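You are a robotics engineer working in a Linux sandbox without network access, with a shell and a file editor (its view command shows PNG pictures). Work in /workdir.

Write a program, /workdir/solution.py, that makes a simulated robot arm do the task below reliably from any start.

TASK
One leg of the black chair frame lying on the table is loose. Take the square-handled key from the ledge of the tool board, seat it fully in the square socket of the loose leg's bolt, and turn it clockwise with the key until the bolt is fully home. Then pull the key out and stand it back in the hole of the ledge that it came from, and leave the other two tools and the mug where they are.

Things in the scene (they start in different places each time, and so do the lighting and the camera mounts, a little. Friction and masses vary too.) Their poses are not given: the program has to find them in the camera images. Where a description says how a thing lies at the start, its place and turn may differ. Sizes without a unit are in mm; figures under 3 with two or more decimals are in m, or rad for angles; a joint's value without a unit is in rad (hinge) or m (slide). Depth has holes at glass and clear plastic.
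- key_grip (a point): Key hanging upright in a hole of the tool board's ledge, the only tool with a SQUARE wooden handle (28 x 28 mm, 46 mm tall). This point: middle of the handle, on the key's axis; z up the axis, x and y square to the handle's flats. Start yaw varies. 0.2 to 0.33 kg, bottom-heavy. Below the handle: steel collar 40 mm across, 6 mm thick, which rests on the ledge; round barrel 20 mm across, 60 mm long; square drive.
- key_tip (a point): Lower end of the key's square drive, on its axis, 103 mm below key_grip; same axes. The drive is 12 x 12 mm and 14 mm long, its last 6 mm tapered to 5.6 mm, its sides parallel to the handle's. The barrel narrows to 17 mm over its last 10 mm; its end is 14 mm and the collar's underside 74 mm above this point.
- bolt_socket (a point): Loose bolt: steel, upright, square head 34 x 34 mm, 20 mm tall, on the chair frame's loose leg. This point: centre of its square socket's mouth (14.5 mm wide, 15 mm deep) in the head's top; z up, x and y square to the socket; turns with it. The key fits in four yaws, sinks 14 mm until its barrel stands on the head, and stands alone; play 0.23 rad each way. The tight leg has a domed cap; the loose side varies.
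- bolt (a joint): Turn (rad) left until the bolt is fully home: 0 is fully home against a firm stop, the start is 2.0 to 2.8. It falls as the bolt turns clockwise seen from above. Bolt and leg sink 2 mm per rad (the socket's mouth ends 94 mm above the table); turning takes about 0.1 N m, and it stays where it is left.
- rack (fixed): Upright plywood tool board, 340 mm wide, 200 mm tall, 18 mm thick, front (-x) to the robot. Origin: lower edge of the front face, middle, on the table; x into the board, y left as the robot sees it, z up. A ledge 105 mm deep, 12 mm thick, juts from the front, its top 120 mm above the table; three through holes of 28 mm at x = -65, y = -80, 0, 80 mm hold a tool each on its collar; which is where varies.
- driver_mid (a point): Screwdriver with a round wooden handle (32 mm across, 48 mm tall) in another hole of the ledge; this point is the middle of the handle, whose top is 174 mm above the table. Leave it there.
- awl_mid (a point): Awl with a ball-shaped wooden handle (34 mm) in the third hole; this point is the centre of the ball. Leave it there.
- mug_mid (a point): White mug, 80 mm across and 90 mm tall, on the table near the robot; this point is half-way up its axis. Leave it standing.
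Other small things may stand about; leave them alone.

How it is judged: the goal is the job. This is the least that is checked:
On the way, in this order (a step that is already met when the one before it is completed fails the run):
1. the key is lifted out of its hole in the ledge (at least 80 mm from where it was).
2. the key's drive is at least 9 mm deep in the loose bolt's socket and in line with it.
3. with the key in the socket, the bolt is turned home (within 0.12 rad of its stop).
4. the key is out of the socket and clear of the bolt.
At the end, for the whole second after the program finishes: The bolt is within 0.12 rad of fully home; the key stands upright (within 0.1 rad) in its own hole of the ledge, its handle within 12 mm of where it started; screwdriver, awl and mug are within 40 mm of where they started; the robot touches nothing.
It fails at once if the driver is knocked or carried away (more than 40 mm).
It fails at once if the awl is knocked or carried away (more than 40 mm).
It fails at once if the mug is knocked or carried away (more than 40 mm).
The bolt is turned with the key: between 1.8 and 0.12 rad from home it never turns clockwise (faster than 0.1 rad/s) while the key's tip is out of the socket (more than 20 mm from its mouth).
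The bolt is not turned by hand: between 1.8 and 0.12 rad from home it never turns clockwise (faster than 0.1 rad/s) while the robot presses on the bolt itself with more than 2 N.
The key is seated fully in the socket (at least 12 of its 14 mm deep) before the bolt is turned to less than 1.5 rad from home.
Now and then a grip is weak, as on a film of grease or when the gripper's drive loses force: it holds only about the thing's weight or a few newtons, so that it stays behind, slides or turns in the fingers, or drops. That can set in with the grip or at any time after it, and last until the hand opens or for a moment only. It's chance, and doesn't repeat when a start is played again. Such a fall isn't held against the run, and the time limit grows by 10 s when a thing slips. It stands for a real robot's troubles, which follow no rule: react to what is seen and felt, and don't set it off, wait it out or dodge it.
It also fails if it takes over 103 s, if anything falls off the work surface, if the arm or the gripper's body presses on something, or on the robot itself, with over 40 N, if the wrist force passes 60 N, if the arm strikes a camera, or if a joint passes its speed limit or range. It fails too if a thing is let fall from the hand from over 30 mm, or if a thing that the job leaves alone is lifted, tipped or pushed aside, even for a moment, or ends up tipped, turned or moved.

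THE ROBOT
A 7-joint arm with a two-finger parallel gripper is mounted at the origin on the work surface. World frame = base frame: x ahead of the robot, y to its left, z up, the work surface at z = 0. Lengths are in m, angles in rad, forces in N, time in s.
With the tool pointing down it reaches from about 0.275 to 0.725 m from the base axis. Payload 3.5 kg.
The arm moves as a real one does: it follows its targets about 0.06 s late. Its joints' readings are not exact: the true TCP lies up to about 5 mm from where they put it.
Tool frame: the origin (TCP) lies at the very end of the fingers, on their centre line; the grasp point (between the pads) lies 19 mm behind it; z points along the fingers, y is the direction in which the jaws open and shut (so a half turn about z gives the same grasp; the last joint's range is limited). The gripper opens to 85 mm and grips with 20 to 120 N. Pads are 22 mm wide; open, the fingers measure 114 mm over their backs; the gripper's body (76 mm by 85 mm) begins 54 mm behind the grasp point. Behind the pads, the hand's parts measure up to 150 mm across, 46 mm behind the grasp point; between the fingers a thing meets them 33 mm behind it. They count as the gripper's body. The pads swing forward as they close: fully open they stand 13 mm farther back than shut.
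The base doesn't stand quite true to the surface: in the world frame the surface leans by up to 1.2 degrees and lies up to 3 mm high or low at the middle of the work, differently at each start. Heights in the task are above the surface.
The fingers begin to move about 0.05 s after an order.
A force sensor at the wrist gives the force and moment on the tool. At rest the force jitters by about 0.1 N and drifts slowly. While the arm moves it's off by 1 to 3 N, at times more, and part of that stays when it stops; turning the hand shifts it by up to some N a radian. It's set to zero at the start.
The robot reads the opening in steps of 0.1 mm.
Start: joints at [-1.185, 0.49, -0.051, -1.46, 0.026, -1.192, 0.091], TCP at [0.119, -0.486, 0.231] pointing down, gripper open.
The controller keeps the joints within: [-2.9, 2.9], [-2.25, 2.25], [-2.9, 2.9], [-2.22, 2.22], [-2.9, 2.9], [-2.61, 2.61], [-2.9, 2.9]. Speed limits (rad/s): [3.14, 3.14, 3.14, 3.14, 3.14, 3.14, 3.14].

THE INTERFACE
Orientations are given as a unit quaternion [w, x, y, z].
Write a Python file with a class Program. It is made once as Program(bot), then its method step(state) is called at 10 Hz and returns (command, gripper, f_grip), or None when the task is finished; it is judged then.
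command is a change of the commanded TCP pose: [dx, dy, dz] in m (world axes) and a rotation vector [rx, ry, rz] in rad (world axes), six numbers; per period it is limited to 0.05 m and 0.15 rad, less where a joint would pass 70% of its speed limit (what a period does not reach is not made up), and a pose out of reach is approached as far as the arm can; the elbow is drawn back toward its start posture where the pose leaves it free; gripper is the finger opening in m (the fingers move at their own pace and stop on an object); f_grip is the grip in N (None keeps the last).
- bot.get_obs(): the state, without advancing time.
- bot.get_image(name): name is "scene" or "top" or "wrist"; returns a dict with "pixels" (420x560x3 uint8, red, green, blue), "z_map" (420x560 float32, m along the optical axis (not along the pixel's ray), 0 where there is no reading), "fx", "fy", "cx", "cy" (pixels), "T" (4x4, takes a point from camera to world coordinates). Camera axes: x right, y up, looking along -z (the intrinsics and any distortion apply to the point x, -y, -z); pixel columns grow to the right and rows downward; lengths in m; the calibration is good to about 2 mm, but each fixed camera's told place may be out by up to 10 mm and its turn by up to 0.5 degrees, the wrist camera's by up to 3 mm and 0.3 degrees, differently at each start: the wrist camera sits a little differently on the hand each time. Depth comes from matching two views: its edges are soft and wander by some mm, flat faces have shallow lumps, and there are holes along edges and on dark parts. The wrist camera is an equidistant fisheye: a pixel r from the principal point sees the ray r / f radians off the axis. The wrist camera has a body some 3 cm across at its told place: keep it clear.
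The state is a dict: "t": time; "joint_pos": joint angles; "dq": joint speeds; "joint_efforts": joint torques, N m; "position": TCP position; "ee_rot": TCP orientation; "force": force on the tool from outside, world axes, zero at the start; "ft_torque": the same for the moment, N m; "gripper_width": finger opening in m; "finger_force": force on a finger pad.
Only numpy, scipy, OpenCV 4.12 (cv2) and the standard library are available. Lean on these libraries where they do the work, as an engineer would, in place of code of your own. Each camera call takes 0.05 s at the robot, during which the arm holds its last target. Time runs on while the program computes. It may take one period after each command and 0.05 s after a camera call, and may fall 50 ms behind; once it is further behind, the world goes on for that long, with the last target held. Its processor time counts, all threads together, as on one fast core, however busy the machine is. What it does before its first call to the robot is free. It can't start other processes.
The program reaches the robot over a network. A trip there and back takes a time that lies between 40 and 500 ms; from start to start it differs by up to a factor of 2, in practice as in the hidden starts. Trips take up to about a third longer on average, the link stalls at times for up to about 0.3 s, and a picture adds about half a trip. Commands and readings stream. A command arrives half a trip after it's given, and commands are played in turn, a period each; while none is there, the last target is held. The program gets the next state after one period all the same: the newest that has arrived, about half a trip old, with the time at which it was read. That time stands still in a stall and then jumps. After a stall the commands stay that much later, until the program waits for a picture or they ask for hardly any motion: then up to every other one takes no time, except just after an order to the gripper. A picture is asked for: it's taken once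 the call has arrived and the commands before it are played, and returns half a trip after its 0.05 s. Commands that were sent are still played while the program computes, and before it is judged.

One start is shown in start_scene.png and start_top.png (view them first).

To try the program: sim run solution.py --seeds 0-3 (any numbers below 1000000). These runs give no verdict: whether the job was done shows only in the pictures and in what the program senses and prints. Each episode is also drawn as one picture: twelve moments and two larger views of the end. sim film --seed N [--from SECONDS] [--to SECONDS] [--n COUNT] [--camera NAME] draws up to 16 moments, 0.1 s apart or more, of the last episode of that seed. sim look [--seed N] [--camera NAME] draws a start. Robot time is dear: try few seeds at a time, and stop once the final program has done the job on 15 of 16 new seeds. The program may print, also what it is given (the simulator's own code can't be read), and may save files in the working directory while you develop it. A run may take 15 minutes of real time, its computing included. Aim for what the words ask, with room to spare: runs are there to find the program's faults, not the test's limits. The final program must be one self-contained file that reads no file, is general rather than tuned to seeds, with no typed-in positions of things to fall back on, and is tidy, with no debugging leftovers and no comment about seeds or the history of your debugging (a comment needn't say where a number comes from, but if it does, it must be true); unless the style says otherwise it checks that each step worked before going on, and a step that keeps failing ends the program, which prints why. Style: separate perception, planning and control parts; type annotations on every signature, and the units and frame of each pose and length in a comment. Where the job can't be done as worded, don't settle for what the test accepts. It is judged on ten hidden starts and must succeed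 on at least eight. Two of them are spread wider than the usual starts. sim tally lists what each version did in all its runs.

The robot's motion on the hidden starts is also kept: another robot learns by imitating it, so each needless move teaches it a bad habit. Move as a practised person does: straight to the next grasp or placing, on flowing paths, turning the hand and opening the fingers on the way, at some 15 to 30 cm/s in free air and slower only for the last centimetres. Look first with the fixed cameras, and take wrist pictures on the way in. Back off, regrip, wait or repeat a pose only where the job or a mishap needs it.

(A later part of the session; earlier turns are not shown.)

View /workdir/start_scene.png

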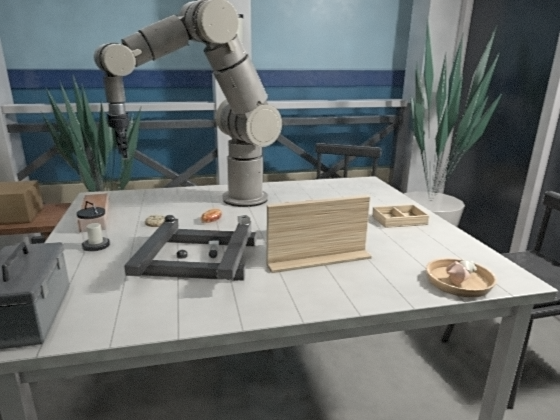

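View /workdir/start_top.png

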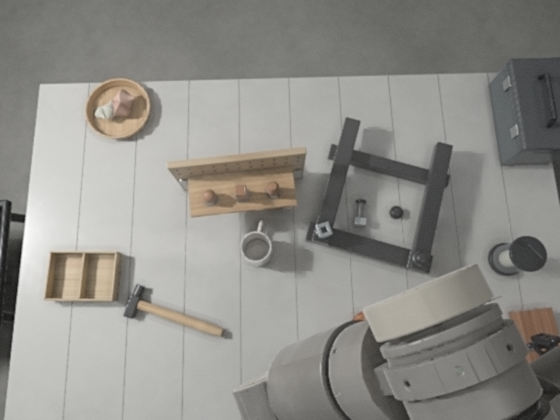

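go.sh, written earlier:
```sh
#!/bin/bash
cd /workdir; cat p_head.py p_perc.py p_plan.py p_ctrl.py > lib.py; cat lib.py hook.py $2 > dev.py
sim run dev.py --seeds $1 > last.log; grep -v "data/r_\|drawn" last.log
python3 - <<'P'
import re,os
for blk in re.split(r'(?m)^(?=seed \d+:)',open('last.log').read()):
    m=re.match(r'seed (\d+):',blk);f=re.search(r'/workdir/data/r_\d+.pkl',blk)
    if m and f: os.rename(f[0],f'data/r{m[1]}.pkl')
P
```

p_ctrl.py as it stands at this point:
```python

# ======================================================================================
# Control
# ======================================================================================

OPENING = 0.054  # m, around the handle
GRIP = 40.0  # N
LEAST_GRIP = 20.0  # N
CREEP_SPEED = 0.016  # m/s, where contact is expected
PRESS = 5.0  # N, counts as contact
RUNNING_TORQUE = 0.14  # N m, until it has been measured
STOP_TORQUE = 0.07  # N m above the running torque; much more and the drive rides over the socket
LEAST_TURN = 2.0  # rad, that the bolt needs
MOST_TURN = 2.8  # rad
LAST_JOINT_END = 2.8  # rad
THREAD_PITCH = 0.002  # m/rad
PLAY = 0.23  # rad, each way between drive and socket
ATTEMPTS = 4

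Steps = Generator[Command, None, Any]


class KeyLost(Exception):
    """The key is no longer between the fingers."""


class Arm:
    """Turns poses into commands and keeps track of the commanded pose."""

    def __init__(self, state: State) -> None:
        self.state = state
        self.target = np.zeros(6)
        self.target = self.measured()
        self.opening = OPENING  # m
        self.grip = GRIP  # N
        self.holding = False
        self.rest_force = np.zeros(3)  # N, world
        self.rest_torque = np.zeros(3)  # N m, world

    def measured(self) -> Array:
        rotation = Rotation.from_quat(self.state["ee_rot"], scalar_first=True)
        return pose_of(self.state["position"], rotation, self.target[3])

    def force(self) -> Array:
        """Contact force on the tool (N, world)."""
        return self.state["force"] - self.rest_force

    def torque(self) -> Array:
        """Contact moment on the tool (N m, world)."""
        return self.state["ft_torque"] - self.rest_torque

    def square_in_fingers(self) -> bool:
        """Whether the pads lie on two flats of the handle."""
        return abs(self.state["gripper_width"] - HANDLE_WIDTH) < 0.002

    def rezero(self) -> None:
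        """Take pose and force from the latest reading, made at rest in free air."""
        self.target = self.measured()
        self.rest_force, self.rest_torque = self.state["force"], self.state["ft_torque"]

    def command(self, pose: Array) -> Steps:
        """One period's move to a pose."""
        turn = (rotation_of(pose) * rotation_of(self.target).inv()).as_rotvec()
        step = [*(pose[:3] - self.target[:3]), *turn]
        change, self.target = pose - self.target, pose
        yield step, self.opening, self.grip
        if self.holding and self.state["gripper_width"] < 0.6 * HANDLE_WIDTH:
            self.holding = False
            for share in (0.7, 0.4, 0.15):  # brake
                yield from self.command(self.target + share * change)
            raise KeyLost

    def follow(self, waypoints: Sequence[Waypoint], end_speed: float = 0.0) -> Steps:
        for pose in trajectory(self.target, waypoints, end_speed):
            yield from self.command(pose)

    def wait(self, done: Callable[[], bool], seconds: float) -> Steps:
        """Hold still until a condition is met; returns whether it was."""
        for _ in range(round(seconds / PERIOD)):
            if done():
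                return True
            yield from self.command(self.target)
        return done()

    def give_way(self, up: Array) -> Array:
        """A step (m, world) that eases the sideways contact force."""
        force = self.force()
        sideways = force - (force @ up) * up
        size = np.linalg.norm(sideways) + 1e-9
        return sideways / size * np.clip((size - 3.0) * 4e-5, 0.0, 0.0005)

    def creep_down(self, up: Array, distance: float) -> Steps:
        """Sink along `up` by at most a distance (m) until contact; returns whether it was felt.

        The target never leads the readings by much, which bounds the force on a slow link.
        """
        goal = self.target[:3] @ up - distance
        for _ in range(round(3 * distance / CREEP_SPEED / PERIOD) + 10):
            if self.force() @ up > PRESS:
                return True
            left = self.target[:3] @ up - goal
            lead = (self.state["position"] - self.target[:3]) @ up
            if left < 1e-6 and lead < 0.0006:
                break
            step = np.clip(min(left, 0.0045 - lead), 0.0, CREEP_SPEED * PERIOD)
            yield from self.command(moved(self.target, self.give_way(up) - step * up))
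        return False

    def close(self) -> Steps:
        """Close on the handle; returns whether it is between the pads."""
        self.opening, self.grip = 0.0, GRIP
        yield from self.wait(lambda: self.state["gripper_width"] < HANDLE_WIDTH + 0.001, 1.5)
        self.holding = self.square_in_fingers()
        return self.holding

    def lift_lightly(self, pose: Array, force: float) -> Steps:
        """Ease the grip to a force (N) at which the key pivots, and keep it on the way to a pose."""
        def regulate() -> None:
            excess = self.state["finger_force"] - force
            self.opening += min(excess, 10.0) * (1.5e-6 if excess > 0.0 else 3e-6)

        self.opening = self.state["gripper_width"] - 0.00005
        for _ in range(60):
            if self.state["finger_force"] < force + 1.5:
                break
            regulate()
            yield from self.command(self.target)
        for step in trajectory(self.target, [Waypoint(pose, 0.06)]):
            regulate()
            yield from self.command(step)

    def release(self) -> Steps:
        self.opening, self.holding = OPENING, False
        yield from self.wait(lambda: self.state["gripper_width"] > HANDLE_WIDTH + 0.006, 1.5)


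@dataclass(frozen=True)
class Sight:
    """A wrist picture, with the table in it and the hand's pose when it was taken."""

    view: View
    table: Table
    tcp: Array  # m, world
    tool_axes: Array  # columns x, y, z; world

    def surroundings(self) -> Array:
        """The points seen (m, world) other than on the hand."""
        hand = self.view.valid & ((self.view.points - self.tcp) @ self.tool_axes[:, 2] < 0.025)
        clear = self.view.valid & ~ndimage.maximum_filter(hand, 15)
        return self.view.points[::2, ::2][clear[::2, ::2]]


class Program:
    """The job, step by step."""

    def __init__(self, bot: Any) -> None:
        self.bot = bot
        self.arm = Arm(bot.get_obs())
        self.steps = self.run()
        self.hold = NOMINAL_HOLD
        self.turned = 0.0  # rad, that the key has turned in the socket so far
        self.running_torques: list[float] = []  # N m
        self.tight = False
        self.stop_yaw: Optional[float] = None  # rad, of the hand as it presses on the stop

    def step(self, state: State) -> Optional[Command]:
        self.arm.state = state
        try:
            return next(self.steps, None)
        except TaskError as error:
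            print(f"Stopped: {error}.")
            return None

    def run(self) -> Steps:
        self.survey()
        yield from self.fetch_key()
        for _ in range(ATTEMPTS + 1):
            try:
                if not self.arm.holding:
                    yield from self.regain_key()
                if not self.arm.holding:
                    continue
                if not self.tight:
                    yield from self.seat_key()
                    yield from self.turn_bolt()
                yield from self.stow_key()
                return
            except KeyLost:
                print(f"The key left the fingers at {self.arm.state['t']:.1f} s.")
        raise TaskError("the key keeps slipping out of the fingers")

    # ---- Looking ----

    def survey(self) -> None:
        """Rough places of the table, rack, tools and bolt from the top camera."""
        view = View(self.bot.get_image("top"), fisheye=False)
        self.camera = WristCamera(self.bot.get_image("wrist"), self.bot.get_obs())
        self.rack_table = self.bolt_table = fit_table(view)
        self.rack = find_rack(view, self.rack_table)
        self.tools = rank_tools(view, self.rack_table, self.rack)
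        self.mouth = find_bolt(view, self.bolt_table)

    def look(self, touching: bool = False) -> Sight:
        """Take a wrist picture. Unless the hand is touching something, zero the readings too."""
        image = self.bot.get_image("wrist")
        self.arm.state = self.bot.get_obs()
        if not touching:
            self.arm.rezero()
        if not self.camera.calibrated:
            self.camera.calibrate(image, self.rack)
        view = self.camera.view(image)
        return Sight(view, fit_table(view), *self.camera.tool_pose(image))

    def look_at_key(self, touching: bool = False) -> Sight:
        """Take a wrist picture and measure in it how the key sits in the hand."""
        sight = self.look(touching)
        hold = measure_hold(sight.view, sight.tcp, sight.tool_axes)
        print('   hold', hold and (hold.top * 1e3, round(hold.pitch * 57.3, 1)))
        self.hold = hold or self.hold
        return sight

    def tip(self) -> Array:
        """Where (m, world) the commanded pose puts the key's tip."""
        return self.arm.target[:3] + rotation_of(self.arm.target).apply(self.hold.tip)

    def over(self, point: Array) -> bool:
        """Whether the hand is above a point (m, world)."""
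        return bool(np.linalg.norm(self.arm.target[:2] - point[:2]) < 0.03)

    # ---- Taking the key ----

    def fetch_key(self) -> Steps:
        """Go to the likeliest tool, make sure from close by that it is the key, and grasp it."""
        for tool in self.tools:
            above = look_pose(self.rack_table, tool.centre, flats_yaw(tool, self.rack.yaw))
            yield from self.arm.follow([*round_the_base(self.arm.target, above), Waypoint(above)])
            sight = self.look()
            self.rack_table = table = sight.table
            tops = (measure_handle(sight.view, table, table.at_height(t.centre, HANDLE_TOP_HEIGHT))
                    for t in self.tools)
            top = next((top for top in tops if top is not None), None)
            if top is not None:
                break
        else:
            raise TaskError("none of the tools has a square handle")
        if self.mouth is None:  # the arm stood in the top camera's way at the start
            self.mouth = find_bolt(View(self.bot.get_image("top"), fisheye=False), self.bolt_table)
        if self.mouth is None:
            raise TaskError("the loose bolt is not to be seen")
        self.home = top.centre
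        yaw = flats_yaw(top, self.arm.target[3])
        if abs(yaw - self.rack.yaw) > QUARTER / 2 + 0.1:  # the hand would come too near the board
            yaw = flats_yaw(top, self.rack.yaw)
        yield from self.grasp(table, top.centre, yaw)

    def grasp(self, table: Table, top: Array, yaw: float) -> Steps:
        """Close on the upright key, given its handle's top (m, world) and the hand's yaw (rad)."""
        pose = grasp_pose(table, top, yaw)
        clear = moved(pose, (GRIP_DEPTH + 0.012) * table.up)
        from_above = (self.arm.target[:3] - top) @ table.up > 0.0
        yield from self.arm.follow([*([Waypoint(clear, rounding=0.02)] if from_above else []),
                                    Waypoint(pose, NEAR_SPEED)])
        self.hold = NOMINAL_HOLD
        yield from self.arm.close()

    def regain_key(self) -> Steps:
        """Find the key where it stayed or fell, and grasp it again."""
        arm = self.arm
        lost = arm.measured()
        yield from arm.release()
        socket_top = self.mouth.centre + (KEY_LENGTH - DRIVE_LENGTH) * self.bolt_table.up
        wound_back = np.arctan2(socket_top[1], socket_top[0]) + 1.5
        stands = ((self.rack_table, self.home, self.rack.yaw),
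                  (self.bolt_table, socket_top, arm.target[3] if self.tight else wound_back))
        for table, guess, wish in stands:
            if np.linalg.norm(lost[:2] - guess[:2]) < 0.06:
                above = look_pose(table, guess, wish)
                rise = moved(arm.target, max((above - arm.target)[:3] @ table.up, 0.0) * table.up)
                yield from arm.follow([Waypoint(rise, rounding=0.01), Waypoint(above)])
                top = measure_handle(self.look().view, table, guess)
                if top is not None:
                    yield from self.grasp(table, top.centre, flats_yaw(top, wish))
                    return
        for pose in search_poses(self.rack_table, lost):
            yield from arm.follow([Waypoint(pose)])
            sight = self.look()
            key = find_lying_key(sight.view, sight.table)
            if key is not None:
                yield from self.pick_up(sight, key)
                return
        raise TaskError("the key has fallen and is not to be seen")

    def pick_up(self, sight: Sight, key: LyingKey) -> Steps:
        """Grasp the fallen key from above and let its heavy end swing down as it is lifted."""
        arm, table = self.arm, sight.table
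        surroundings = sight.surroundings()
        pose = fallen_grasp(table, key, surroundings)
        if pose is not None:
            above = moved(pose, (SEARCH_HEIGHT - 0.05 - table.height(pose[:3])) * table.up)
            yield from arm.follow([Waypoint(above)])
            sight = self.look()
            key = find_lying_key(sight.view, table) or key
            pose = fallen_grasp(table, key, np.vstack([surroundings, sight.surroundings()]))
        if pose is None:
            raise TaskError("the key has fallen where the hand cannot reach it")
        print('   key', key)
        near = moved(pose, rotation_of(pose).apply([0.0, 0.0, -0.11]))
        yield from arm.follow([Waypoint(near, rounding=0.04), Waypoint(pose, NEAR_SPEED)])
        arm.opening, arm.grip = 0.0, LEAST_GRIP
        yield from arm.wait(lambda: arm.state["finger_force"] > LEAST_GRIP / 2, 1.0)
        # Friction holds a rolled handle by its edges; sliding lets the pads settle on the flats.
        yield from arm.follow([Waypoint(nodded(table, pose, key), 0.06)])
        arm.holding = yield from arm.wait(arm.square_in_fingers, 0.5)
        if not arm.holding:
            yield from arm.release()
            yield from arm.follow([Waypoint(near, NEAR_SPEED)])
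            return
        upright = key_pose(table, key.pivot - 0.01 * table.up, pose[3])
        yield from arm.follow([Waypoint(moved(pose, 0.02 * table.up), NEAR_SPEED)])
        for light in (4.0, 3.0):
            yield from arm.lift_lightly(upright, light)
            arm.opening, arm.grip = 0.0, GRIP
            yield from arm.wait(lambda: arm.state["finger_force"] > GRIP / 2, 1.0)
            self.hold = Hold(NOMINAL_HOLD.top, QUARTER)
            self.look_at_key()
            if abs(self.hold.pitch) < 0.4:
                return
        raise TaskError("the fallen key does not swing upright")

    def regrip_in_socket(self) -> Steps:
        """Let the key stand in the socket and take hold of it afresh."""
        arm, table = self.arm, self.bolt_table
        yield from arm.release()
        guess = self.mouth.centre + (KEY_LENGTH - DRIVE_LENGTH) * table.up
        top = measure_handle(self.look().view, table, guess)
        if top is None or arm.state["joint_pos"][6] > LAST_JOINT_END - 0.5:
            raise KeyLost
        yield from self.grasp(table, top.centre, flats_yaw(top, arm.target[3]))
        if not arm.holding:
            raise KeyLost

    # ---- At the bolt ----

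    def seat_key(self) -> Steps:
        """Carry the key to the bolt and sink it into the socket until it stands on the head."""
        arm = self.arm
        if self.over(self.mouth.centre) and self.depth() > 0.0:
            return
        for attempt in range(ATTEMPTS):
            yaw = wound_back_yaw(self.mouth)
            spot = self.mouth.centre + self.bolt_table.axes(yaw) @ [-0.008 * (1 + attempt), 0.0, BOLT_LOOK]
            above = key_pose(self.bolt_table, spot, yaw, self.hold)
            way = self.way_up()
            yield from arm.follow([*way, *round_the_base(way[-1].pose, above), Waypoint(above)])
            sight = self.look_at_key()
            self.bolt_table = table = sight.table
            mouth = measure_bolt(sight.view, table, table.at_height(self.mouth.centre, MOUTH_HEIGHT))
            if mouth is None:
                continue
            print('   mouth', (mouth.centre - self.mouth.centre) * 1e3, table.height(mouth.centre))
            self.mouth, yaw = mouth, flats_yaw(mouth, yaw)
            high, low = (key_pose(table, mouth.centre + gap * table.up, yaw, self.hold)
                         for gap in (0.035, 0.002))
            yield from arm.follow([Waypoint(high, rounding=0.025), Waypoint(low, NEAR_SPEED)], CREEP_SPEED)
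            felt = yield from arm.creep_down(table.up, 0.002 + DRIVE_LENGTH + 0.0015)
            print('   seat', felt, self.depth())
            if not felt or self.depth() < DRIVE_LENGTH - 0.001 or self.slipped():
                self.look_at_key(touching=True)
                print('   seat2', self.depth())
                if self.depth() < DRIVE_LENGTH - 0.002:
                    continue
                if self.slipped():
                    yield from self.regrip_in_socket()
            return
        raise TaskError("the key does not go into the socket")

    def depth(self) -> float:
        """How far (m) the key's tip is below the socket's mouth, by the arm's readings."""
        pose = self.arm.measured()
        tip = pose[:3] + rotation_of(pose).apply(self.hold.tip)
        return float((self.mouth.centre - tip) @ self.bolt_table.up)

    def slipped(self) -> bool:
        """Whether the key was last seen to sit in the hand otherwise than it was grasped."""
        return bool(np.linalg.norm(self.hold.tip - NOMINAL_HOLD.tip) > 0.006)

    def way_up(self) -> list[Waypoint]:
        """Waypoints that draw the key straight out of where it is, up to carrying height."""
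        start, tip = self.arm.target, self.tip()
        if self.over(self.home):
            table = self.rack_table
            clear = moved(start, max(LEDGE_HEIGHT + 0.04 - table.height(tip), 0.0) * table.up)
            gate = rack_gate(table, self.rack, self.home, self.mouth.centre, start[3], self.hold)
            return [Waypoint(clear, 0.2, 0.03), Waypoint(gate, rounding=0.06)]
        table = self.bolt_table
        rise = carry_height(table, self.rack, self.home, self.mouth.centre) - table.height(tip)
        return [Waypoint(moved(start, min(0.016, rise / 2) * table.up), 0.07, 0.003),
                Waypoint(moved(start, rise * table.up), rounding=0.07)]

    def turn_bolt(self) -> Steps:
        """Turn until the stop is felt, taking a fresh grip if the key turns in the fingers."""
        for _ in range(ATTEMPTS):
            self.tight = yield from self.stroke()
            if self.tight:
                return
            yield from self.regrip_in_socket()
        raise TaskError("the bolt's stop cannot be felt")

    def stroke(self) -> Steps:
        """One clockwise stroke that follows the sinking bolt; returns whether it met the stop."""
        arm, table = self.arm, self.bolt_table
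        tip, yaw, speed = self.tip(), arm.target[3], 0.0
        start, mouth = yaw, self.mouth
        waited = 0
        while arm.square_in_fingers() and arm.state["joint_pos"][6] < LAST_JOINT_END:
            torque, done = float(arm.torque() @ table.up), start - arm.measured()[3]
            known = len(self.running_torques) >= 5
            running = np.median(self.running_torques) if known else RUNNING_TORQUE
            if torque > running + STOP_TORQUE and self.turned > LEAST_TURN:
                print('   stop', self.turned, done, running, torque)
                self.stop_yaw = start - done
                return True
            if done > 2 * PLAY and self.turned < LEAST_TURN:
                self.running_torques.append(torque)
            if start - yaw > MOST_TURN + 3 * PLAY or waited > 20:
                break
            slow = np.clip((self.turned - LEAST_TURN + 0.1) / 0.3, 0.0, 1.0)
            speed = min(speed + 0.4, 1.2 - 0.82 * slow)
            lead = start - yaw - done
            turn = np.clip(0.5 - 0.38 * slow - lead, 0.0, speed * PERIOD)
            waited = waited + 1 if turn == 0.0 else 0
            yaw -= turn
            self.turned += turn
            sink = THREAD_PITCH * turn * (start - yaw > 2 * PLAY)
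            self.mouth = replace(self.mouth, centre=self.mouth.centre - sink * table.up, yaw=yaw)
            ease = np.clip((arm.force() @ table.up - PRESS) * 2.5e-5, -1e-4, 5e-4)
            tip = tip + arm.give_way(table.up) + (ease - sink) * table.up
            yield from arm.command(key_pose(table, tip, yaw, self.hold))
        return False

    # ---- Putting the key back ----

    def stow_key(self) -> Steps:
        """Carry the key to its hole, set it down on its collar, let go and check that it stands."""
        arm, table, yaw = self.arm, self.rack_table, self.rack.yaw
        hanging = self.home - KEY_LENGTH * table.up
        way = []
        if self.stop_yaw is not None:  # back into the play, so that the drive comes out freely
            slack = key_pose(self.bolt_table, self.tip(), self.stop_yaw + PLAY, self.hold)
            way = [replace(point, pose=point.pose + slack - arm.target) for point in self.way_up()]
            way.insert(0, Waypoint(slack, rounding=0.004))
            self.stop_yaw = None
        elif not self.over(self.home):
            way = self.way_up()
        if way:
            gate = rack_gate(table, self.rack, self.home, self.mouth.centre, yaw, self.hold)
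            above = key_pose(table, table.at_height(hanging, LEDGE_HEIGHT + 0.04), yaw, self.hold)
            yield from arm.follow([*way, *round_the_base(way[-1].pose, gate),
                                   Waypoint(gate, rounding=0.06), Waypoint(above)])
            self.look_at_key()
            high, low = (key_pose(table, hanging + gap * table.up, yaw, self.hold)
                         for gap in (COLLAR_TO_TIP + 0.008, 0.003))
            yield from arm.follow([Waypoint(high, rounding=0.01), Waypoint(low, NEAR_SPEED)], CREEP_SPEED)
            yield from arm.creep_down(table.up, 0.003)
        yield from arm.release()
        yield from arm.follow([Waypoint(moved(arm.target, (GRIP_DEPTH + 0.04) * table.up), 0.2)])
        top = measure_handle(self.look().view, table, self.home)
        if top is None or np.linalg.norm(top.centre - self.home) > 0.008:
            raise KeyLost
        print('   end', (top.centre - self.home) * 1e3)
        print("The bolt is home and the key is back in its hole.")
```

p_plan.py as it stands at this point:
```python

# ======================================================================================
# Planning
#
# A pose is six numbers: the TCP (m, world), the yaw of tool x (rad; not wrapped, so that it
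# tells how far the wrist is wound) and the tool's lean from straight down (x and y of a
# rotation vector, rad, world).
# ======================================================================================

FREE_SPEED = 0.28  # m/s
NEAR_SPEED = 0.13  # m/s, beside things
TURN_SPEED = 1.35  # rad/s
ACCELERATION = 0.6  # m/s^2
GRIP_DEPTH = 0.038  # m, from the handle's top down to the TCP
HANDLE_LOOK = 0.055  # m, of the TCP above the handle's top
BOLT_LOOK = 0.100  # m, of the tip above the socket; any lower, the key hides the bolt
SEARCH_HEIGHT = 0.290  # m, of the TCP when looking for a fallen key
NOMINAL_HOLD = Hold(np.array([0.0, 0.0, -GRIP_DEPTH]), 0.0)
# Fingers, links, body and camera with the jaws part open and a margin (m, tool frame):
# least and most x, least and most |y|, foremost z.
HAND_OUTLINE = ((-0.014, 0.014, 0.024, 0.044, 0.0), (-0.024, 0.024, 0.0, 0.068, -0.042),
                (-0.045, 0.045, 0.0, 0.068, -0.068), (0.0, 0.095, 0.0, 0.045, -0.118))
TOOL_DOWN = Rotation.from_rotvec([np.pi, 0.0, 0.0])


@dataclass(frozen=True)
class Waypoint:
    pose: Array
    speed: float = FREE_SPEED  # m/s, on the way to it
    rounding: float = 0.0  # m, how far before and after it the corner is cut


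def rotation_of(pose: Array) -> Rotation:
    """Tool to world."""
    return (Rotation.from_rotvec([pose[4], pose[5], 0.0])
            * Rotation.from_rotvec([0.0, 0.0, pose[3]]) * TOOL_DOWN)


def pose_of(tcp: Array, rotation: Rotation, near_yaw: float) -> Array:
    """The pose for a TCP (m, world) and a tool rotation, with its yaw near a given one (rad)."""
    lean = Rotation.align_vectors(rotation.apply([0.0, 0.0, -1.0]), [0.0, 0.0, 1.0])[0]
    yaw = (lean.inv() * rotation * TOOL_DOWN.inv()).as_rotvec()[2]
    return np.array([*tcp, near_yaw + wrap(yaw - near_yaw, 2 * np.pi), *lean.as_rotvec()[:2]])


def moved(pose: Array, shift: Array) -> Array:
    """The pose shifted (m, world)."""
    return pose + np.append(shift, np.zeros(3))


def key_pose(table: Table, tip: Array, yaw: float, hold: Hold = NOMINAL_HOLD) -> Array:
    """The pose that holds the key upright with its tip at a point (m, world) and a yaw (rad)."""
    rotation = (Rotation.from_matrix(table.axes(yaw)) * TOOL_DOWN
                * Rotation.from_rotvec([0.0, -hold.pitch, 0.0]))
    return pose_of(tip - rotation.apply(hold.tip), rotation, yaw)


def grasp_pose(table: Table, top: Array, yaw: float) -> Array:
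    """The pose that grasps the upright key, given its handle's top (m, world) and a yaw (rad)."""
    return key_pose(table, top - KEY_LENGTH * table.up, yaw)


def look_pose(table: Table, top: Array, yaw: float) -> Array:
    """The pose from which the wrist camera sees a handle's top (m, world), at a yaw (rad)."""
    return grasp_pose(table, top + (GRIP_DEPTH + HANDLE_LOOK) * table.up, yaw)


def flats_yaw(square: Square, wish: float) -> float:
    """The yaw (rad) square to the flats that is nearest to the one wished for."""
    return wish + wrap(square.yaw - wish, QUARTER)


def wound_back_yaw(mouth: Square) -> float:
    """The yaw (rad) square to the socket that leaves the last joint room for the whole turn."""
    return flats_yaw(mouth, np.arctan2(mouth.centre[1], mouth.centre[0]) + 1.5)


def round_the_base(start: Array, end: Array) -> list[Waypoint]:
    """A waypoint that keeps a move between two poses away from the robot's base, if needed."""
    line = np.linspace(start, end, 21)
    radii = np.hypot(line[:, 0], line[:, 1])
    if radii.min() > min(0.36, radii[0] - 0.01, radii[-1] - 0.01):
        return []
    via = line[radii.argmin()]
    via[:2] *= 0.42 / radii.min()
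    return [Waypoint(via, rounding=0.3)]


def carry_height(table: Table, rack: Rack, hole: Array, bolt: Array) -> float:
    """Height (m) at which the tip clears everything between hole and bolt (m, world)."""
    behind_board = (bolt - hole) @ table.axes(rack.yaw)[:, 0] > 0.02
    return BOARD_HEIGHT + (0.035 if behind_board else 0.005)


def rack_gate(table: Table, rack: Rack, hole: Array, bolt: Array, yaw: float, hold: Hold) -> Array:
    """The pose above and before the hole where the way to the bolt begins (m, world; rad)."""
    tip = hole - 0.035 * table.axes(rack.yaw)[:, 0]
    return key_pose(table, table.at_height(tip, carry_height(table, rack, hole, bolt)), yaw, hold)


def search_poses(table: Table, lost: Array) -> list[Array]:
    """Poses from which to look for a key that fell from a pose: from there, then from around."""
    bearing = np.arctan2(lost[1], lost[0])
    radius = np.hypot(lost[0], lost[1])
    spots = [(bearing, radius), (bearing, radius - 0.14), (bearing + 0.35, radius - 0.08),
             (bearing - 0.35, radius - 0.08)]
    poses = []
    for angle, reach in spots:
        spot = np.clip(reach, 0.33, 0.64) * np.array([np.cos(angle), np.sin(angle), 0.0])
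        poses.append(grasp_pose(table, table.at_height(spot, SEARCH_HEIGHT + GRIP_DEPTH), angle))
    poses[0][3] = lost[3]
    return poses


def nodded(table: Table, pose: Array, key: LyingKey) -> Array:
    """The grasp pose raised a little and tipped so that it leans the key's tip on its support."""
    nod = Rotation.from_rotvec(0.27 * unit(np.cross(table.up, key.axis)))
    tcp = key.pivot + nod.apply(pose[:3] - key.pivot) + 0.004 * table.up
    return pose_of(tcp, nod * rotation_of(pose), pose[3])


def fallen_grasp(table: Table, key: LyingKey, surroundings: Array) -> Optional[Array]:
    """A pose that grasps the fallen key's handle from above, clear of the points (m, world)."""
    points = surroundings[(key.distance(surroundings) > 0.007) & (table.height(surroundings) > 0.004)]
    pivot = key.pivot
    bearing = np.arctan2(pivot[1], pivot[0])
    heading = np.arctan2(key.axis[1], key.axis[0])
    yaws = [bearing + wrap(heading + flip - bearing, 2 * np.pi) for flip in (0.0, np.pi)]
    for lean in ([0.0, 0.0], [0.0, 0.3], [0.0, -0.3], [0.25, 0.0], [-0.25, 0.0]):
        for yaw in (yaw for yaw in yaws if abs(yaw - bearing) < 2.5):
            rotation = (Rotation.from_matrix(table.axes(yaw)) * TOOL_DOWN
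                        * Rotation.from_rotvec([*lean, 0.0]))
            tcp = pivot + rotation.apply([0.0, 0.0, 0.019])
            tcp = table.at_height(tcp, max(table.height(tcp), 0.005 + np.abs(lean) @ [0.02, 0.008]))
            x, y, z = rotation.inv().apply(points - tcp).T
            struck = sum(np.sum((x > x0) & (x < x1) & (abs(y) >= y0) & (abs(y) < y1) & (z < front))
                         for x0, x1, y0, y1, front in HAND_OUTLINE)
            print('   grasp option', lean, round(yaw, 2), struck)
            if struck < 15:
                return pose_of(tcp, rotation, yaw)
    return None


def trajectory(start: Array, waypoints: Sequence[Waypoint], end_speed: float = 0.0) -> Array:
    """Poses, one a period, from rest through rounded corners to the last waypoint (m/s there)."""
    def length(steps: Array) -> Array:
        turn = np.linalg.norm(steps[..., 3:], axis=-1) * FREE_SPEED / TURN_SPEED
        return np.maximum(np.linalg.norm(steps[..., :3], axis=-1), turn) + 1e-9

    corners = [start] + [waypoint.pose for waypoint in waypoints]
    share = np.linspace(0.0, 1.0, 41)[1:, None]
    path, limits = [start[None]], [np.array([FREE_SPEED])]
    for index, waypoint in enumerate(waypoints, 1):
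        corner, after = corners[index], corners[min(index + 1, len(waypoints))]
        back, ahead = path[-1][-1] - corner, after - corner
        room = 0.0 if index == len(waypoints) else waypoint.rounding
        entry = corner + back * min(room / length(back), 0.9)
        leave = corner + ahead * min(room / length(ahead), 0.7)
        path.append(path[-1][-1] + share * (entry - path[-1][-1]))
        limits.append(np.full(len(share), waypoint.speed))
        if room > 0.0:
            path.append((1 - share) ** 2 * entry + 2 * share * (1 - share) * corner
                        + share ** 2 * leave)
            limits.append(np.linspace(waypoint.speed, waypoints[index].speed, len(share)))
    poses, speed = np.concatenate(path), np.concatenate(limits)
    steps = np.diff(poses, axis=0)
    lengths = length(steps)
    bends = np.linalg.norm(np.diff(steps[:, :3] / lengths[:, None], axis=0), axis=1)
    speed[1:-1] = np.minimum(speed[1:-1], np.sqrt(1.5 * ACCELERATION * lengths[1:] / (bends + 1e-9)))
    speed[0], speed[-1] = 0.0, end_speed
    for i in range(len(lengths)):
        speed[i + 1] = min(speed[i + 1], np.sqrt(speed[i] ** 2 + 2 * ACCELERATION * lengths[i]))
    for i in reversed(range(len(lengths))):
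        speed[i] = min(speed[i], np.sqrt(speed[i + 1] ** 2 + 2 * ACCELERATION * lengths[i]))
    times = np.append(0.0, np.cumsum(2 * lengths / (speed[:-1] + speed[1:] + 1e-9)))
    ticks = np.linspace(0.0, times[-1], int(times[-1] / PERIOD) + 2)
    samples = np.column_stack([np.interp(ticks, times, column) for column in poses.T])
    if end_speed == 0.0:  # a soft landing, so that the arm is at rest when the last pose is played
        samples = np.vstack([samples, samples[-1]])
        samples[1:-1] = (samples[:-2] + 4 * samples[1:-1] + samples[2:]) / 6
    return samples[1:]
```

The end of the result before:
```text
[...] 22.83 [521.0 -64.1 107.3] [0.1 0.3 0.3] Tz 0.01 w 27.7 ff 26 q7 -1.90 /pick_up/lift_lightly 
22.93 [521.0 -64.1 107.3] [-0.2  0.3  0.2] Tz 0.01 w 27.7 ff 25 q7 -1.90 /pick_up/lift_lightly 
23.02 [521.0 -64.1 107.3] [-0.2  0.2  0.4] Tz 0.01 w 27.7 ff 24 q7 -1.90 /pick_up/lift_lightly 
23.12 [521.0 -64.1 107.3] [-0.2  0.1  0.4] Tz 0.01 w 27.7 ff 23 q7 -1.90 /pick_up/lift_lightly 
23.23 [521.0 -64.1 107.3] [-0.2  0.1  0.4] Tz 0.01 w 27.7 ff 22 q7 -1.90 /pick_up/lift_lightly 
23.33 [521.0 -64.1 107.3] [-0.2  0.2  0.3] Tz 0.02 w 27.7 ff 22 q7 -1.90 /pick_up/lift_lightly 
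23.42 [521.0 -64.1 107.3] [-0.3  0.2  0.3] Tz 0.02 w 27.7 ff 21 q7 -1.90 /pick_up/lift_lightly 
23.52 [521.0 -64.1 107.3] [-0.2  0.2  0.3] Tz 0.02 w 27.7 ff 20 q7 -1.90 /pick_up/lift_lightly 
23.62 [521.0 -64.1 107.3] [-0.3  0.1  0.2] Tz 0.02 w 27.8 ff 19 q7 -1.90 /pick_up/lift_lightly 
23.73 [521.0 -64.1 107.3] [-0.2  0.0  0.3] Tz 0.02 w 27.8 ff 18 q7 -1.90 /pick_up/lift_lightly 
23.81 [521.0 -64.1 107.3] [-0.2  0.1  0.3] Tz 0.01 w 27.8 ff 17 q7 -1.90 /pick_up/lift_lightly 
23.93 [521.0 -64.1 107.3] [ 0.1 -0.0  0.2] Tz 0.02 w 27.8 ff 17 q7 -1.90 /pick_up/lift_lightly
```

```bash
cd /workdir; cat > p_ctrl.py <<'E'

# ======================================================================================
# Control
# ======================================================================================

OPENING = 0.050  # m, around the handle
LEAST_GRIP, GRIP, MOST_GRIP = 20.0, 40.0, 110.0  # N
CREEP_SPEED = 0.016  # m/s, where contact is expected
PRESS = 5.0  # N, counts as contact
RUNNING_TORQUE = 0.14  # N m, until it has been measured
STOP_TORQUE = 0.07  # N m above the running torque; at much more the drive rides over the socket
LEAST_TURN, MOST_TURN = 2.0, 2.8  # rad, that the bolt needs
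THREAD_PITCH = 0.002  # m/rad
PLAY = 0.23  # rad, each way between drive and socket
LAST_JOINT_END = 2.8  # rad
ATTEMPTS = 4

Steps = Generator[Command, None, Any]


class KeyLost(Exception):
    """The key is not, or no longer, held properly."""


class Arm:
    """Turns poses into commands, keeps track of the commanded pose and watches the grip."""

    def __init__(self, state: State) -> None:
        self.state = state
        self.target = np.zeros(6)  # the commanded pose
        self.target = self.measured()
        self.opening = OPENING  # m
        self.grip = GRIP  # N
        self.holding = False
        self.firm_width: Optional[float] = None  # m, the opening read when the grip was good
        self.rest_force = np.zeros(3)  # N, world
        self.rest_torque = np.zeros(3)  # N m, world

    def measured(self) -> Array:
        """The pose by the latest reading."""
        rotation = Rotation.from_quat(self.state["ee_rot"], scalar_first=True)
        return pose_of(self.state["position"], rotation, self.target[3])

    def force(self) -> Array:
        """Contact force on the tool (N, world)."""
        return self.state["force"] - self.rest_force

    def torque(self) -> Array:
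        """Contact moment on the tool (N m, world)."""
        return self.state["ft_torque"] - self.rest_torque

    def on_flats(self) -> bool:
        """Whether the pads lie on two flats of the handle."""
        return abs(self.state["gripper_width"] - HANDLE_WIDTH) < 0.002

    def gripping(self) -> bool:
        return self.state["finger_force"] > LEAST_GRIP * 0.7

    def rezero(self) -> None:
        """Take pose and force from the latest reading, made at rest in free air."""
        self.target = self.measured()
        self.rest_force, self.rest_torque = self.state["force"], self.state["ft_torque"]

    def command(self, pose: Array) -> Steps:
        """One period's move to a pose. Raises KeyLost, once stopped, if the fingers fall shut."""
        turn = (rotation_of(pose) * rotation_of(self.target).inv()).as_rotvec()
        change, self.target = pose - self.target, pose
        yield [*change[:3], *turn], self.opening, self.grip
        width = self.state["gripper_width"]
        if self.holding and width < 0.75 * HANDLE_WIDTH:
            self.opening, self.holding, self.firm_width = OPENING, False, None
            change[2] = max(change[2], 0.0)
            for share in (0.7, 0.4, 0.15):
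                yield from self.command(self.target + share * change)
            raise KeyLost
        # The pads close in a little as the handle slides toward their ends.
        if self.firm_width and (not self.gripping() or width < self.firm_width - 0.00045):
            print('   SQUEEZE', self.state['t'])
            self.grip, self.firm_width = MOST_GRIP, None

    def follow(self, waypoints: Sequence[Waypoint], end_speed: float = 0.0) -> Steps:
        """Move through waypoints, arriving with a speed (m/s)."""
        for pose in trajectory(self.target, waypoints, end_speed):
            yield from self.command(pose)

    def wait(self, done: Callable[[], bool], seconds: float) -> Steps:
        """Hold still until a condition is met; returns whether it was."""
        for _ in range(round(seconds / PERIOD)):
            if done():
                return True
            yield from self.command(self.target)
        return done()

    def give_way(self, up: Array) -> Array:
        """A step (m, world) that eases the contact force across `up` (unit vector, world)."""
        force = self.force()
        sideways = force - (force @ up) * up
        size = np.linalg.norm(sideways) + 1e-9
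        return sideways / size * np.clip((size - 3.0) * 4e-5, 0.0, 0.0005)

    def creep_down(self, up: Array, distance: float) -> Steps:
        """Sink along `up` by at most a distance (m) until contact; returns whether it was felt.

        The target never leads the readings by much, which bounds the force when the link stalls.
        """
        goal = self.target[:3] @ up - distance
        for _ in range(round(3 * distance / CREEP_SPEED / PERIOD) + 10):
            if self.force() @ up > PRESS:
                return True
            left = self.target[:3] @ up - goal
            lead = (self.state["position"] - self.target[:3]) @ up
            if left < 1e-6 and lead < 0.0006:
                break
            step = np.clip(min(left, 0.0045 - lead), 0.0, CREEP_SPEED * PERIOD)
            yield from self.command(moved(self.target, self.give_way(up) - step * up))
        return False

    def close(self, grip: float = GRIP) -> Steps:
        """Close the fingers with a force (N); returns whether they press on something."""
        self.opening, self.grip = 0.0, grip
        return (yield from self.wait(self.gripping, 1.2))

    def take_hold(self) -> Steps:
        """Close on the standing key's handle, afresh if the grip feels weak or askew."""
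        for _ in range(2):
            if (yield from self.close()) and (yield from self.wait(self.on_flats, 0.3)):
                self.holding, self.firm_width = True, min(self.state["gripper_width"], HANDLE_WIDTH)
                return
            yield from self.release()
        raise KeyLost

    def release(self) -> Steps:
        self.opening, self.holding, self.firm_width = OPENING, False, None
        yield from self.wait(lambda: self.state["gripper_width"] > 0.75 * OPENING, 1.5)

    def lift_lightly(self, pose: Array, force: float) -> Steps:
        """Ease the grip to a force (N) at which the key pivots, and keep it so up to a pose."""
        def regulate() -> None:
            excess = min(self.state["finger_force"] - force, 10.0)
            self.opening += excess * (1.5e-6 if excess > 0.0 else 3e-6)

        self.opening = self.state["gripper_width"] - 0.00005
        for _ in range(70):
            if self.state["finger_force"] < force + 1.5:
                break
            regulate()
            yield from self.command(self.target)
        for step in trajectory(self.target, [Waypoint(pose, 0.06)]):
            regulate()
            yield from self.command(step)


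class Program:
    """The job, step by step."""

    def __init__(self, bot: Any) -> None:
        self.bot = bot
        self.arm = Arm(bot.get_obs())
        self.steps = self.run()
        self.camera: WristCamera
        self.rack: Rack
        self.rack_table: Table  # the table as seen near the rack
        self.bolt_table: Table  # and near the bolt
        self.mouth: Square  # of the socket
        self.home: Array  # m, world: top of the key's handle as it hung at the start
        self.hold = NOMINAL_HOLD
        self.turned = 0.0  # rad, that the key has turned in the socket so far
        self.running_torques: list[float] = []  # N m
        self.stop_yaw: Optional[float] = None  # rad, of the hand while it bears on the stop
        self.tight = False
        self.stowed = False

    def step(self, state: State) -> Optional[Command]:
        self.arm.state = state
        try:
            return next(self.steps, None)
        except TaskError as error:
            print(f"Stopped: {error}.")
            return None

    def run(self) -> Steps:
        for attempt in range(ATTEMPTS + 1):
            try:
                yield from self.regain_key() if attempt else self.fetch_key()
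                if not self.tight:
                    yield from self.seat_key()
                    yield from self.turn_bolt()
                elif self.arm.holding and abs(self.hold.pitch) > 0.2:
                    yield from self.seat_key()  # the socket serves as a stand for a fresh grip
                if not self.stowed:
                    yield from self.stow_key()
                print("The bolt is home and the key is back in its hole.")
                return
            except KeyLost:
                print(f"Lost hold of the key at {self.arm.state['t']:.1f} s.")
        raise TaskError("the key keeps slipping out of the fingers")

    # ---- Looking ----

    def look(self, touching: bool = False) -> Sight:
        """Take a wrist picture. Unless the hand is touching something, zero the readings too."""
        image = self.bot.get_image("wrist")
        self.arm.state = self.bot.get_obs()
        if not touching:
            self.arm.rezero()
        if not self.camera.calibrated:
            self.camera.calibrate(image, self.rack)
        view = self.camera.view(image)
        return Sight(view, fit_table(view), *self.camera.tool_pose(image))

    def look_at_key(self, touching: bool = False) -> Sight:
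        """Take a wrist picture and measure in it how the key sits in the hand."""
        sight = self.look(touching)
        self.hold = measure_hold(sight.view, sight.tcp, sight.tool_axes) or self.hold
        print('   hold', self.hold.top * 1e3, round(self.hold.pitch * 57.3, 1))
        yield from ()
        return sight

    def tip(self, pose: Array) -> Array:
        """Where (m, world) a pose puts the tip of the key in the hand."""
        return pose[:3] + rotation_of(pose).apply(self.hold.tip)

    def over(self, point: Array) -> bool:
        """Whether the key's tip is above or below a point (m, world)."""
        return bool(np.linalg.norm((self.tip(self.arm.target) - point)[:2]) < 0.015)

    def depth(self) -> float:
        """How far (m) the key's tip is below the socket's mouth, by the arm's readings."""
        return float((self.mouth.centre - self.tip(self.arm.measured())) @ self.bolt_table.up)

    def slipped(self) -> bool:
        """Whether the key was last seen to sit in the hand otherwise than it should."""
        return bool(np.linalg.norm(self.hold.tip - NOMINAL_HOLD.tip) > 0.006)

    def seated_top(self) -> Array:
        """The handle's top (m, world) when the key stands in the socket."""
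        return self.mouth.centre + (KEY_LENGTH - DRIVE_LENGTH) * self.bolt_table.up

    # ---- Taking the key ----

    def fetch_key(self) -> Steps:
        """Survey the table, go to the likeliest tool, make sure it is the key, and grasp it."""
        arm = self.arm
        view = View(self.bot.get_image("top"), fisheye=False)
        self.camera = WristCamera(self.bot.get_image("wrist"), self.bot.get_obs())
        self.bolt_table = table = fit_table(view)
        self.rack = find_rack(view, table)
        tools, mouth = rank_tools(view, table, self.rack), find_bolt(view, table)
        for tool in tools:
            above = look_pose(table, tool.centre, flats_yaw(tool, self.rack.yaw))
            yield from arm.follow([*round_the_base(arm.target, above), Waypoint(above)])
            sight = self.look()
            self.rack_table = table = sight.table
            guesses = (table.at_height(other.centre, HANDLE_TOP_HEIGHT) for other in tools)
            top = next(filter(None, (measure_handle(sight.view, table, g) for g in guesses)), None)
            if top is not None:
                break
        else:
            raise TaskError("none of the tools has a square handle")
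        if mouth is None:  # the arm may have stood in the top camera's way at the start
            mouth = find_bolt(View(self.bot.get_image("top"), fisheye=False), self.bolt_table)
        if mouth is None:
            raise TaskError("the loose bolt is not to be seen")
        self.home, self.mouth = top.centre, mouth
        yaw = flats_yaw(top, arm.target[3])
        if abs(yaw - self.rack.yaw) > QUARTER / 2 + 0.1:  # the hand would come too near the board
            yaw = flats_yaw(top, self.rack.yaw)
        yield from self.grasp(table, top.centre, yaw)

    def grasp(self, table: Table, top: Array, yaw: float) -> Steps:
        """Close on the upright key, given its handle's top (m, world) and the hand's yaw (rad)."""
        pose = grasp_pose(table, top, yaw)
        way = [Waypoint(pose, NEAR_SPEED)]
        if (self.arm.target[:3] - top) @ table.up > 0.0:
            way.insert(0, Waypoint(moved(pose, (GRIP_DEPTH + 0.012) * table.up), rounding=0.02))
        yield from self.arm.follow(way)
        self.hold = NOMINAL_HOLD
        yield from self.arm.take_hold()

    def regain_key(self) -> Steps:
        """Find the key where it stayed or fell, and grasp it again unless its work is done."""
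        arm = self.arm
        lost = arm.measured()
        yield from arm.release()
        socket_yaw = arm.target[3] if self.tight else wound_back(self.mouth.centre)
        for table, guess, wish in ((self.rack_table, self.home, self.rack.yaw),
                                   (self.bolt_table, self.seated_top(), socket_yaw)):
            if np.linalg.norm(lost[:2] - guess[:2]) > 0.06:
                continue
            above = look_pose(table, guess, wish)
            rise = max((above - arm.target)[:3] @ table.up, 0.0)
            yield from arm.follow([Waypoint(moved(arm.target, rise * table.up), rounding=0.02),
                                   Waypoint(above)])
            top = measure_handle(self.look().view, table, guess)
            if top is not None:
                self.stowed = self.tight and guess is self.home
                if not self.stowed:
                    yield from self.grasp(table, top.centre, flats_yaw(top, wish))
                return
        for pose in search_poses(self.rack_table, lost):
            yield from arm.follow([Waypoint(pose)])
            sight = self.look()
            key = find_lying_key(sight.view, sight.table)
            if key is not None:
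                yield from self.pick_up(sight, key)
                return
        raise TaskError("the key has fallen and is not to be seen")

    def pick_up(self, sight: Sight, key: LyingKey) -> Steps:
        """Grasp the fallen key from above and let its heavy end swing down as it is lifted."""
        arm, table, surroundings = self.arm, sight.table, sight.surroundings()
        pose = fallen_grasp(table, key, surroundings)
        if pose is not None:
            rise = max(SEARCH_HEIGHT - 0.05 - table.height(pose[:3]), 0.12)
            yield from arm.follow([Waypoint(moved(pose, rise * table.up))])
            sight = self.look()
            key = find_lying_key(sight.view, table) or key
            pose = fallen_grasp(table, key, np.vstack([surroundings, sight.surroundings()]))
        if pose is None:
            raise TaskError("the key has fallen where the hand cannot reach it")
        near = moved(pose, rotation_of(pose).apply([0.0, 0.0, -0.11]))
        yield from arm.follow([Waypoint(near, rounding=0.04), Waypoint(pose, NEAR_SPEED)])
        if (yield from arm.close(LEAST_GRIP)):
            # Friction holds a rolled handle by its edges; sliding settles the pads on its flats.
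            yield from arm.follow([Waypoint(nodded(table, pose, key), 0.06)])
        if not (yield from arm.wait(arm.on_flats, 0.5)):
            yield from arm.release()
            yield from arm.follow([Waypoint(near, NEAR_SPEED)])
            raise KeyLost
        arm.holding, self.hold = True, replace(NOMINAL_HOLD, pitch=QUARTER)
        yield from arm.follow([Waypoint(moved(pose, 0.02 * table.up), NEAR_SPEED)])
        for force in (3.0, 2.3):
            yield from arm.lift_lightly(key_pose(table, key.pivot - 0.01 * table.up, pose[3]), force)
            yield from arm.close()
            self.look_at_key()
            if abs(self.hold.pitch) < 0.65:
                return
        raise TaskError("the fallen key does not swing upright")

    def regrip_in_socket(self) -> Steps:
        """Let the key stand in the socket and take hold of it afresh."""
        arm, table = self.arm, self.bolt_table
        yield from arm.release()
        top = measure_handle(self.look().view, table, self.seated_top())
        if top is None or arm.state["joint_pos"][6] > LAST_JOINT_END - 0.5:
            raise KeyLost
        yield from self.grasp(table, top.centre, flats_yaw(top, arm.target[3]))

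    # ---- At the bolt ----

    def way_up(self) -> list[Waypoint]:
        """Waypoints that draw the key straight out of where it is, up to carrying height."""
        start, table = self.arm.target, self.rack_table
        tip = self.tip(start)
        if self.over(self.home):
            clear = moved(start, max(LEDGE_HEIGHT + 0.04 - table.height(tip), 0.0) * table.up)
            gate = rack_gate(table, self.rack, self.home, self.mouth.centre, start[3], self.hold)
            return [Waypoint(clear, 0.2, 0.03), Waypoint(gate, rounding=0.06)]
        table = self.bolt_table
        rise = carry_height(table, self.rack, self.home, self.mouth.centre) - table.height(tip)
        return [Waypoint(moved(start, min(0.016, rise / 2) * table.up), 0.07, 0.003),
                Waypoint(moved(start, rise * table.up), rounding=0.07)]

    def seat_key(self) -> Steps:
        """Carry the key to the bolt and sink it into the socket until it stands on the head."""
        arm = self.arm
        if self.over(self.mouth.centre) and abs(self.depth() - DRIVE_LENGTH) < 0.005:
            return
        for attempt in range(ATTEMPTS):
            yaw = flats_yaw(self.mouth, wound_back(self.mouth.centre, self.hold))
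            above = bolt_look_pose(self.bolt_table, self.mouth.centre, yaw, self.hold, attempt)
            way = self.way_up()
            yield from arm.follow([*way, *round_the_base(way[-1].pose, above), Waypoint(above)])
            sight = self.look_at_key()
            self.bolt_table = table = sight.table
            height = MOUTH_HEIGHT - THREAD_PITCH * min(self.turned, LEAST_TURN)
            mouth = measure_bolt(sight.view, table, table.at_height(self.mouth.centre, height))
            if mouth is None:
                continue
            print('   mouth', (mouth.centre - self.mouth.centre) * 1e3, table.height(mouth.centre))
            self.mouth, yaw = mouth, flats_yaw(mouth, yaw)
            high, low = (key_pose(table, mouth.centre + gap * table.up, yaw, self.hold)
                         for gap in (0.035, 0.002))
            yield from arm.follow([Waypoint(high, rounding=0.025), Waypoint(low, NEAR_SPEED)],
                                  CREEP_SPEED)
            felt = yield from arm.creep_down(table.up, 0.002 + DRIVE_LENGTH + 0.0015)
            print('   seat', felt, self.depth())
            if felt and self.depth() > DRIVE_LENGTH - 0.001 and not self.slipped():
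                return
            self.look_at_key(touching=True)
            print('   seat2', self.depth())
            if self.depth() > DRIVE_LENGTH - 0.002:
                if self.slipped() or not felt:
                    yield from self.regrip_in_socket()
                return
        raise TaskError("the key does not go into the socket")

    def turn_bolt(self) -> Steps:
        """Turn until the stop is felt, taking a fresh grip if the key turns in the fingers."""
        for _ in range(ATTEMPTS):
            self.tight = yield from self.stroke()
            if self.tight:
                return
            yield from self.regrip_in_socket()
        raise TaskError("the bolt's stop cannot be felt")

    def stroke(self) -> Steps:
        """One clockwise stroke that follows the sinking bolt; returns whether it met the stop."""
        arm, table = self.arm, self.bolt_table
        start, tip = arm.target[3], self.tip(arm.target)
        ordered, speed, idle = 0.0, 0.0, 0  # rad, rad/s, periods
        while (arm.on_flats() and arm.state["joint_pos"][6] < LAST_JOINT_END
               and ordered < MOST_TURN + 4 * PLAY and idle < 20):
            torque, done = float(arm.torque() @ table.up), start - arm.measured()[3]
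            known = len(self.running_torques) >= 5
            running = np.median(self.running_torques) if known else RUNNING_TORQUE
            if self.turned > LEAST_TURN and torque > running + STOP_TORQUE:
                print('   stop', self.turned, done, running, torque)
                self.stop_yaw = start - done
                return True
            if self.turned < LEAST_TURN and done > 2 * PLAY:
                self.running_torques.append(torque)
            # Where the stop may come, turn slowly and keep the target close to the readings.
            care = np.clip((self.turned - LEAST_TURN + 0.1) / 0.3, 0.0, 1.0)
            speed = min(speed + 0.4, 1.2 - 0.82 * care)
            turn = np.clip(0.5 - 0.38 * care - (ordered - done), 0.0, speed * PERIOD)
            idle = idle + 1 if turn == 0.0 else 0
            ordered, self.turned = ordered + turn, self.turned + turn
            sink = THREAD_PITCH * turn * (ordered > 2 * PLAY)
            self.mouth = replace(self.mouth, centre=self.mouth.centre - sink * table.up,
                                 yaw=start - ordered + PLAY)
            ease = np.clip((arm.force() @ table.up - PRESS) * 2.5e-5, -1e-4, 5e-4)
            tip = tip + arm.give_way(table.up) + (ease - sink) * table.up
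            yield from arm.command(key_pose(table, tip, start - ordered, self.hold))
        return False

    # ---- Putting the key back ----

    def stow_key(self) -> Steps:
        """Carry the key to its hole, set it down on its collar, let go and check that it hangs."""
        arm, table, yaw = self.arm, self.rack_table, self.rack.yaw
        way = self.way_up()
        if self.stop_yaw is not None:  # back into the play, so that the drive comes out freely
            slack = key_pose(self.bolt_table, self.tip(arm.target), self.stop_yaw + PLAY, self.hold)
            way = [Waypoint(slack, rounding=0.004),
                   *(replace(point, pose=point.pose + slack - arm.target) for point in way)]
            self.stop_yaw = None
        hanging = self.home - KEY_LENGTH * table.up
        gate = rack_gate(table, self.rack, self.home, self.mouth.centre, yaw, self.hold)
        above = key_pose(table, hanging + (COLLAR_TO_TIP + 0.04) * table.up, yaw, self.hold)
        yield from arm.follow([*way, *round_the_base(way[-1].pose, gate),
                               Waypoint(gate, rounding=0.06), Waypoint(above)])
        self.look_at_key()
        high, low = (key_pose(table, hanging + gap * table.up, yaw, self.hold)
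                     for gap in (COLLAR_TO_TIP + 0.008, 0.004))
        yield from arm.follow([Waypoint(high, rounding=0.01), Waypoint(low, NEAR_SPEED)], CREEP_SPEED)
        yield from arm.creep_down(table.up, 0.004)
        yield from arm.release()
        yield from arm.follow([Waypoint(moved(arm.target, (GRIP_DEPTH + 0.04) * table.up), 0.2)])
        top = measure_handle(self.look().view, table, self.home)
        print('   end', top and (top.centre - self.home) * 1e3)
        if top is None or np.linalg.norm(top.centre - self.home) > 0.010:
            raise KeyLost
E
sed -i '/yield from ()/d' p_ctrl.py
python3 - <<'E'
import re
s=open('p_perc.py').read()
s=re.sub(r" *print\('   .*\n","",s)
s+='''
@dataclass(frozen=True)
class Sight:
    """A wrist picture, with the table in it and the hand's pose when it was taken."""

    view: View
    table: Table
    tcp: Array  # m, world
    tool_axes: Array  # columns x, y, z; world

    def surroundings(self) -> Array:
        """The points seen (m, world), without the hand and its blurred outline."""
        hand = self.view.valid & ((self.view.points - self.tcp) @ self.tool_axes[:, 2] < 0.025)
        clear = self.view.valid & ~ndimage.maximum_filter(hand, 15)
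        return self.view.points[::2, ::2][clear[::2, ::2]]

'''
open('p_perc.py','w').write(s)
p=open('p_plan.py').read()
a=p.index('def wound_back_yaw');b=p.index('def round_the_base')
p=p[:a]+'''def wound_back(bolt: Array, hold: Hold = NOMINAL_HOLD) -> float:
    """The hand's yaw (rad) at the bolt (m, world) that leaves the last joint room for the turn.

    A hand that has to lean is turned so that it leans toward the base and stays within reach.
    """
    return float(np.arctan2(bolt[1], bolt[0]) + 1.5 + np.clip(hold.pitch, -0.3, 0.3))


def bolt_look_pose(table: Table, bolt: Array, yaw: float, hold: Hold, attempt: int) -> Array:
    """The pose, at a yaw (rad), from which the camera sees the bolt (m, world) past the key."""
    back = 0.008 * (1 + attempt) + 0.22 * max(-hold.pitch, 0.0)
    return key_pose(table, bolt + table.axes(yaw) @ [-back, 0.0, BOLT_LOOK], yaw, hold)


'''+p[b:]
open('p_plan.py','w').write(p)
E
./go.sh 0 inj2.py; sed 's/BACK=False/BACK=True/;s/FR=.33/FR=.3/' inj2.py > inj3.py; ./go.sh 10 inj3.py
```

```text
seed 0: ran (42.21 s, 0.7 s of it while the program computed)
  peaks (forces smoothed over 0.04 s; joint_speed as a share of its limit): {'wrist_N': 16.79, 'joint_speed': 0.43}
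  printed:
       SQUEEZE 8.2167
    Lost hold of the key at 8.7 s.
       grasp option [0.0, 0.0] 1.41 0
       grasp option [0.0, 0.0] 1.4 0
       hold [-13.38   0.   -30.33] 21.8
       hold [-13.22   0.   -30.3 ] 22.0
       mouth [-6.98 -7.54 -4.2 ] 0.0975070995268049
       seat True 0.013627868148698779
       hold [-13.31   0.   -30.32] 22.1
       seat2 0.013622413547635128
       stop 2.5328541506276974 2.427928004498181 0.11774232792654576 0.19000435190776646
       hold [ -2.7    0.   -37.48] 0.2
       end [0.43 1.78 0.33]
    The bolt is home and the key is back in its hole.
       CHECK start 2.01 end 0.005
1 run
seed 10: ran (40.05 s, 0.97 s of it while the program computed)
  peaks (forces smoothed over 0.04 s; joint_speed as a share of its limit): {'wrist_N': 17.83, 'joint_speed': 0.36}
  printed:
       hold [ -0.37   0.   -36.49] -0.3
       mouth [-2.72 -6.2  -1.2 ] 0.09869997639033803
       seat True 0.0135885707314541
       stop 3.087310256569485 2.9997681858596046 0.12131830437776925 0.20966048600475423
       SQUEEZE 19.3333
    Lost hold of the key at 19.9 s.
       grasp option [0.0, 0.0] -0.73 35
       grasp option [0.0, 0.3] -0.73 8
       grasp option [0.0, 0.0] -0.75 90
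       grasp option [0.0, 0.3] -0.75 24
       grasp option [0.0, -0.3] -0.75 436
       grasp option [0.25, 0.0] -0.75 637
       grasp option [-0.25, 0.0] -0.75 2
       hold [  8.67   0.   -27.25] -8.2
       hold [  8.75   0.   -27.2 ] -8.1
       end [ 0.68  0.98 -0.06]
    The bolt is home and the key is back in its hole.
       CHECK start 2.60 end 0.043
1 run
```

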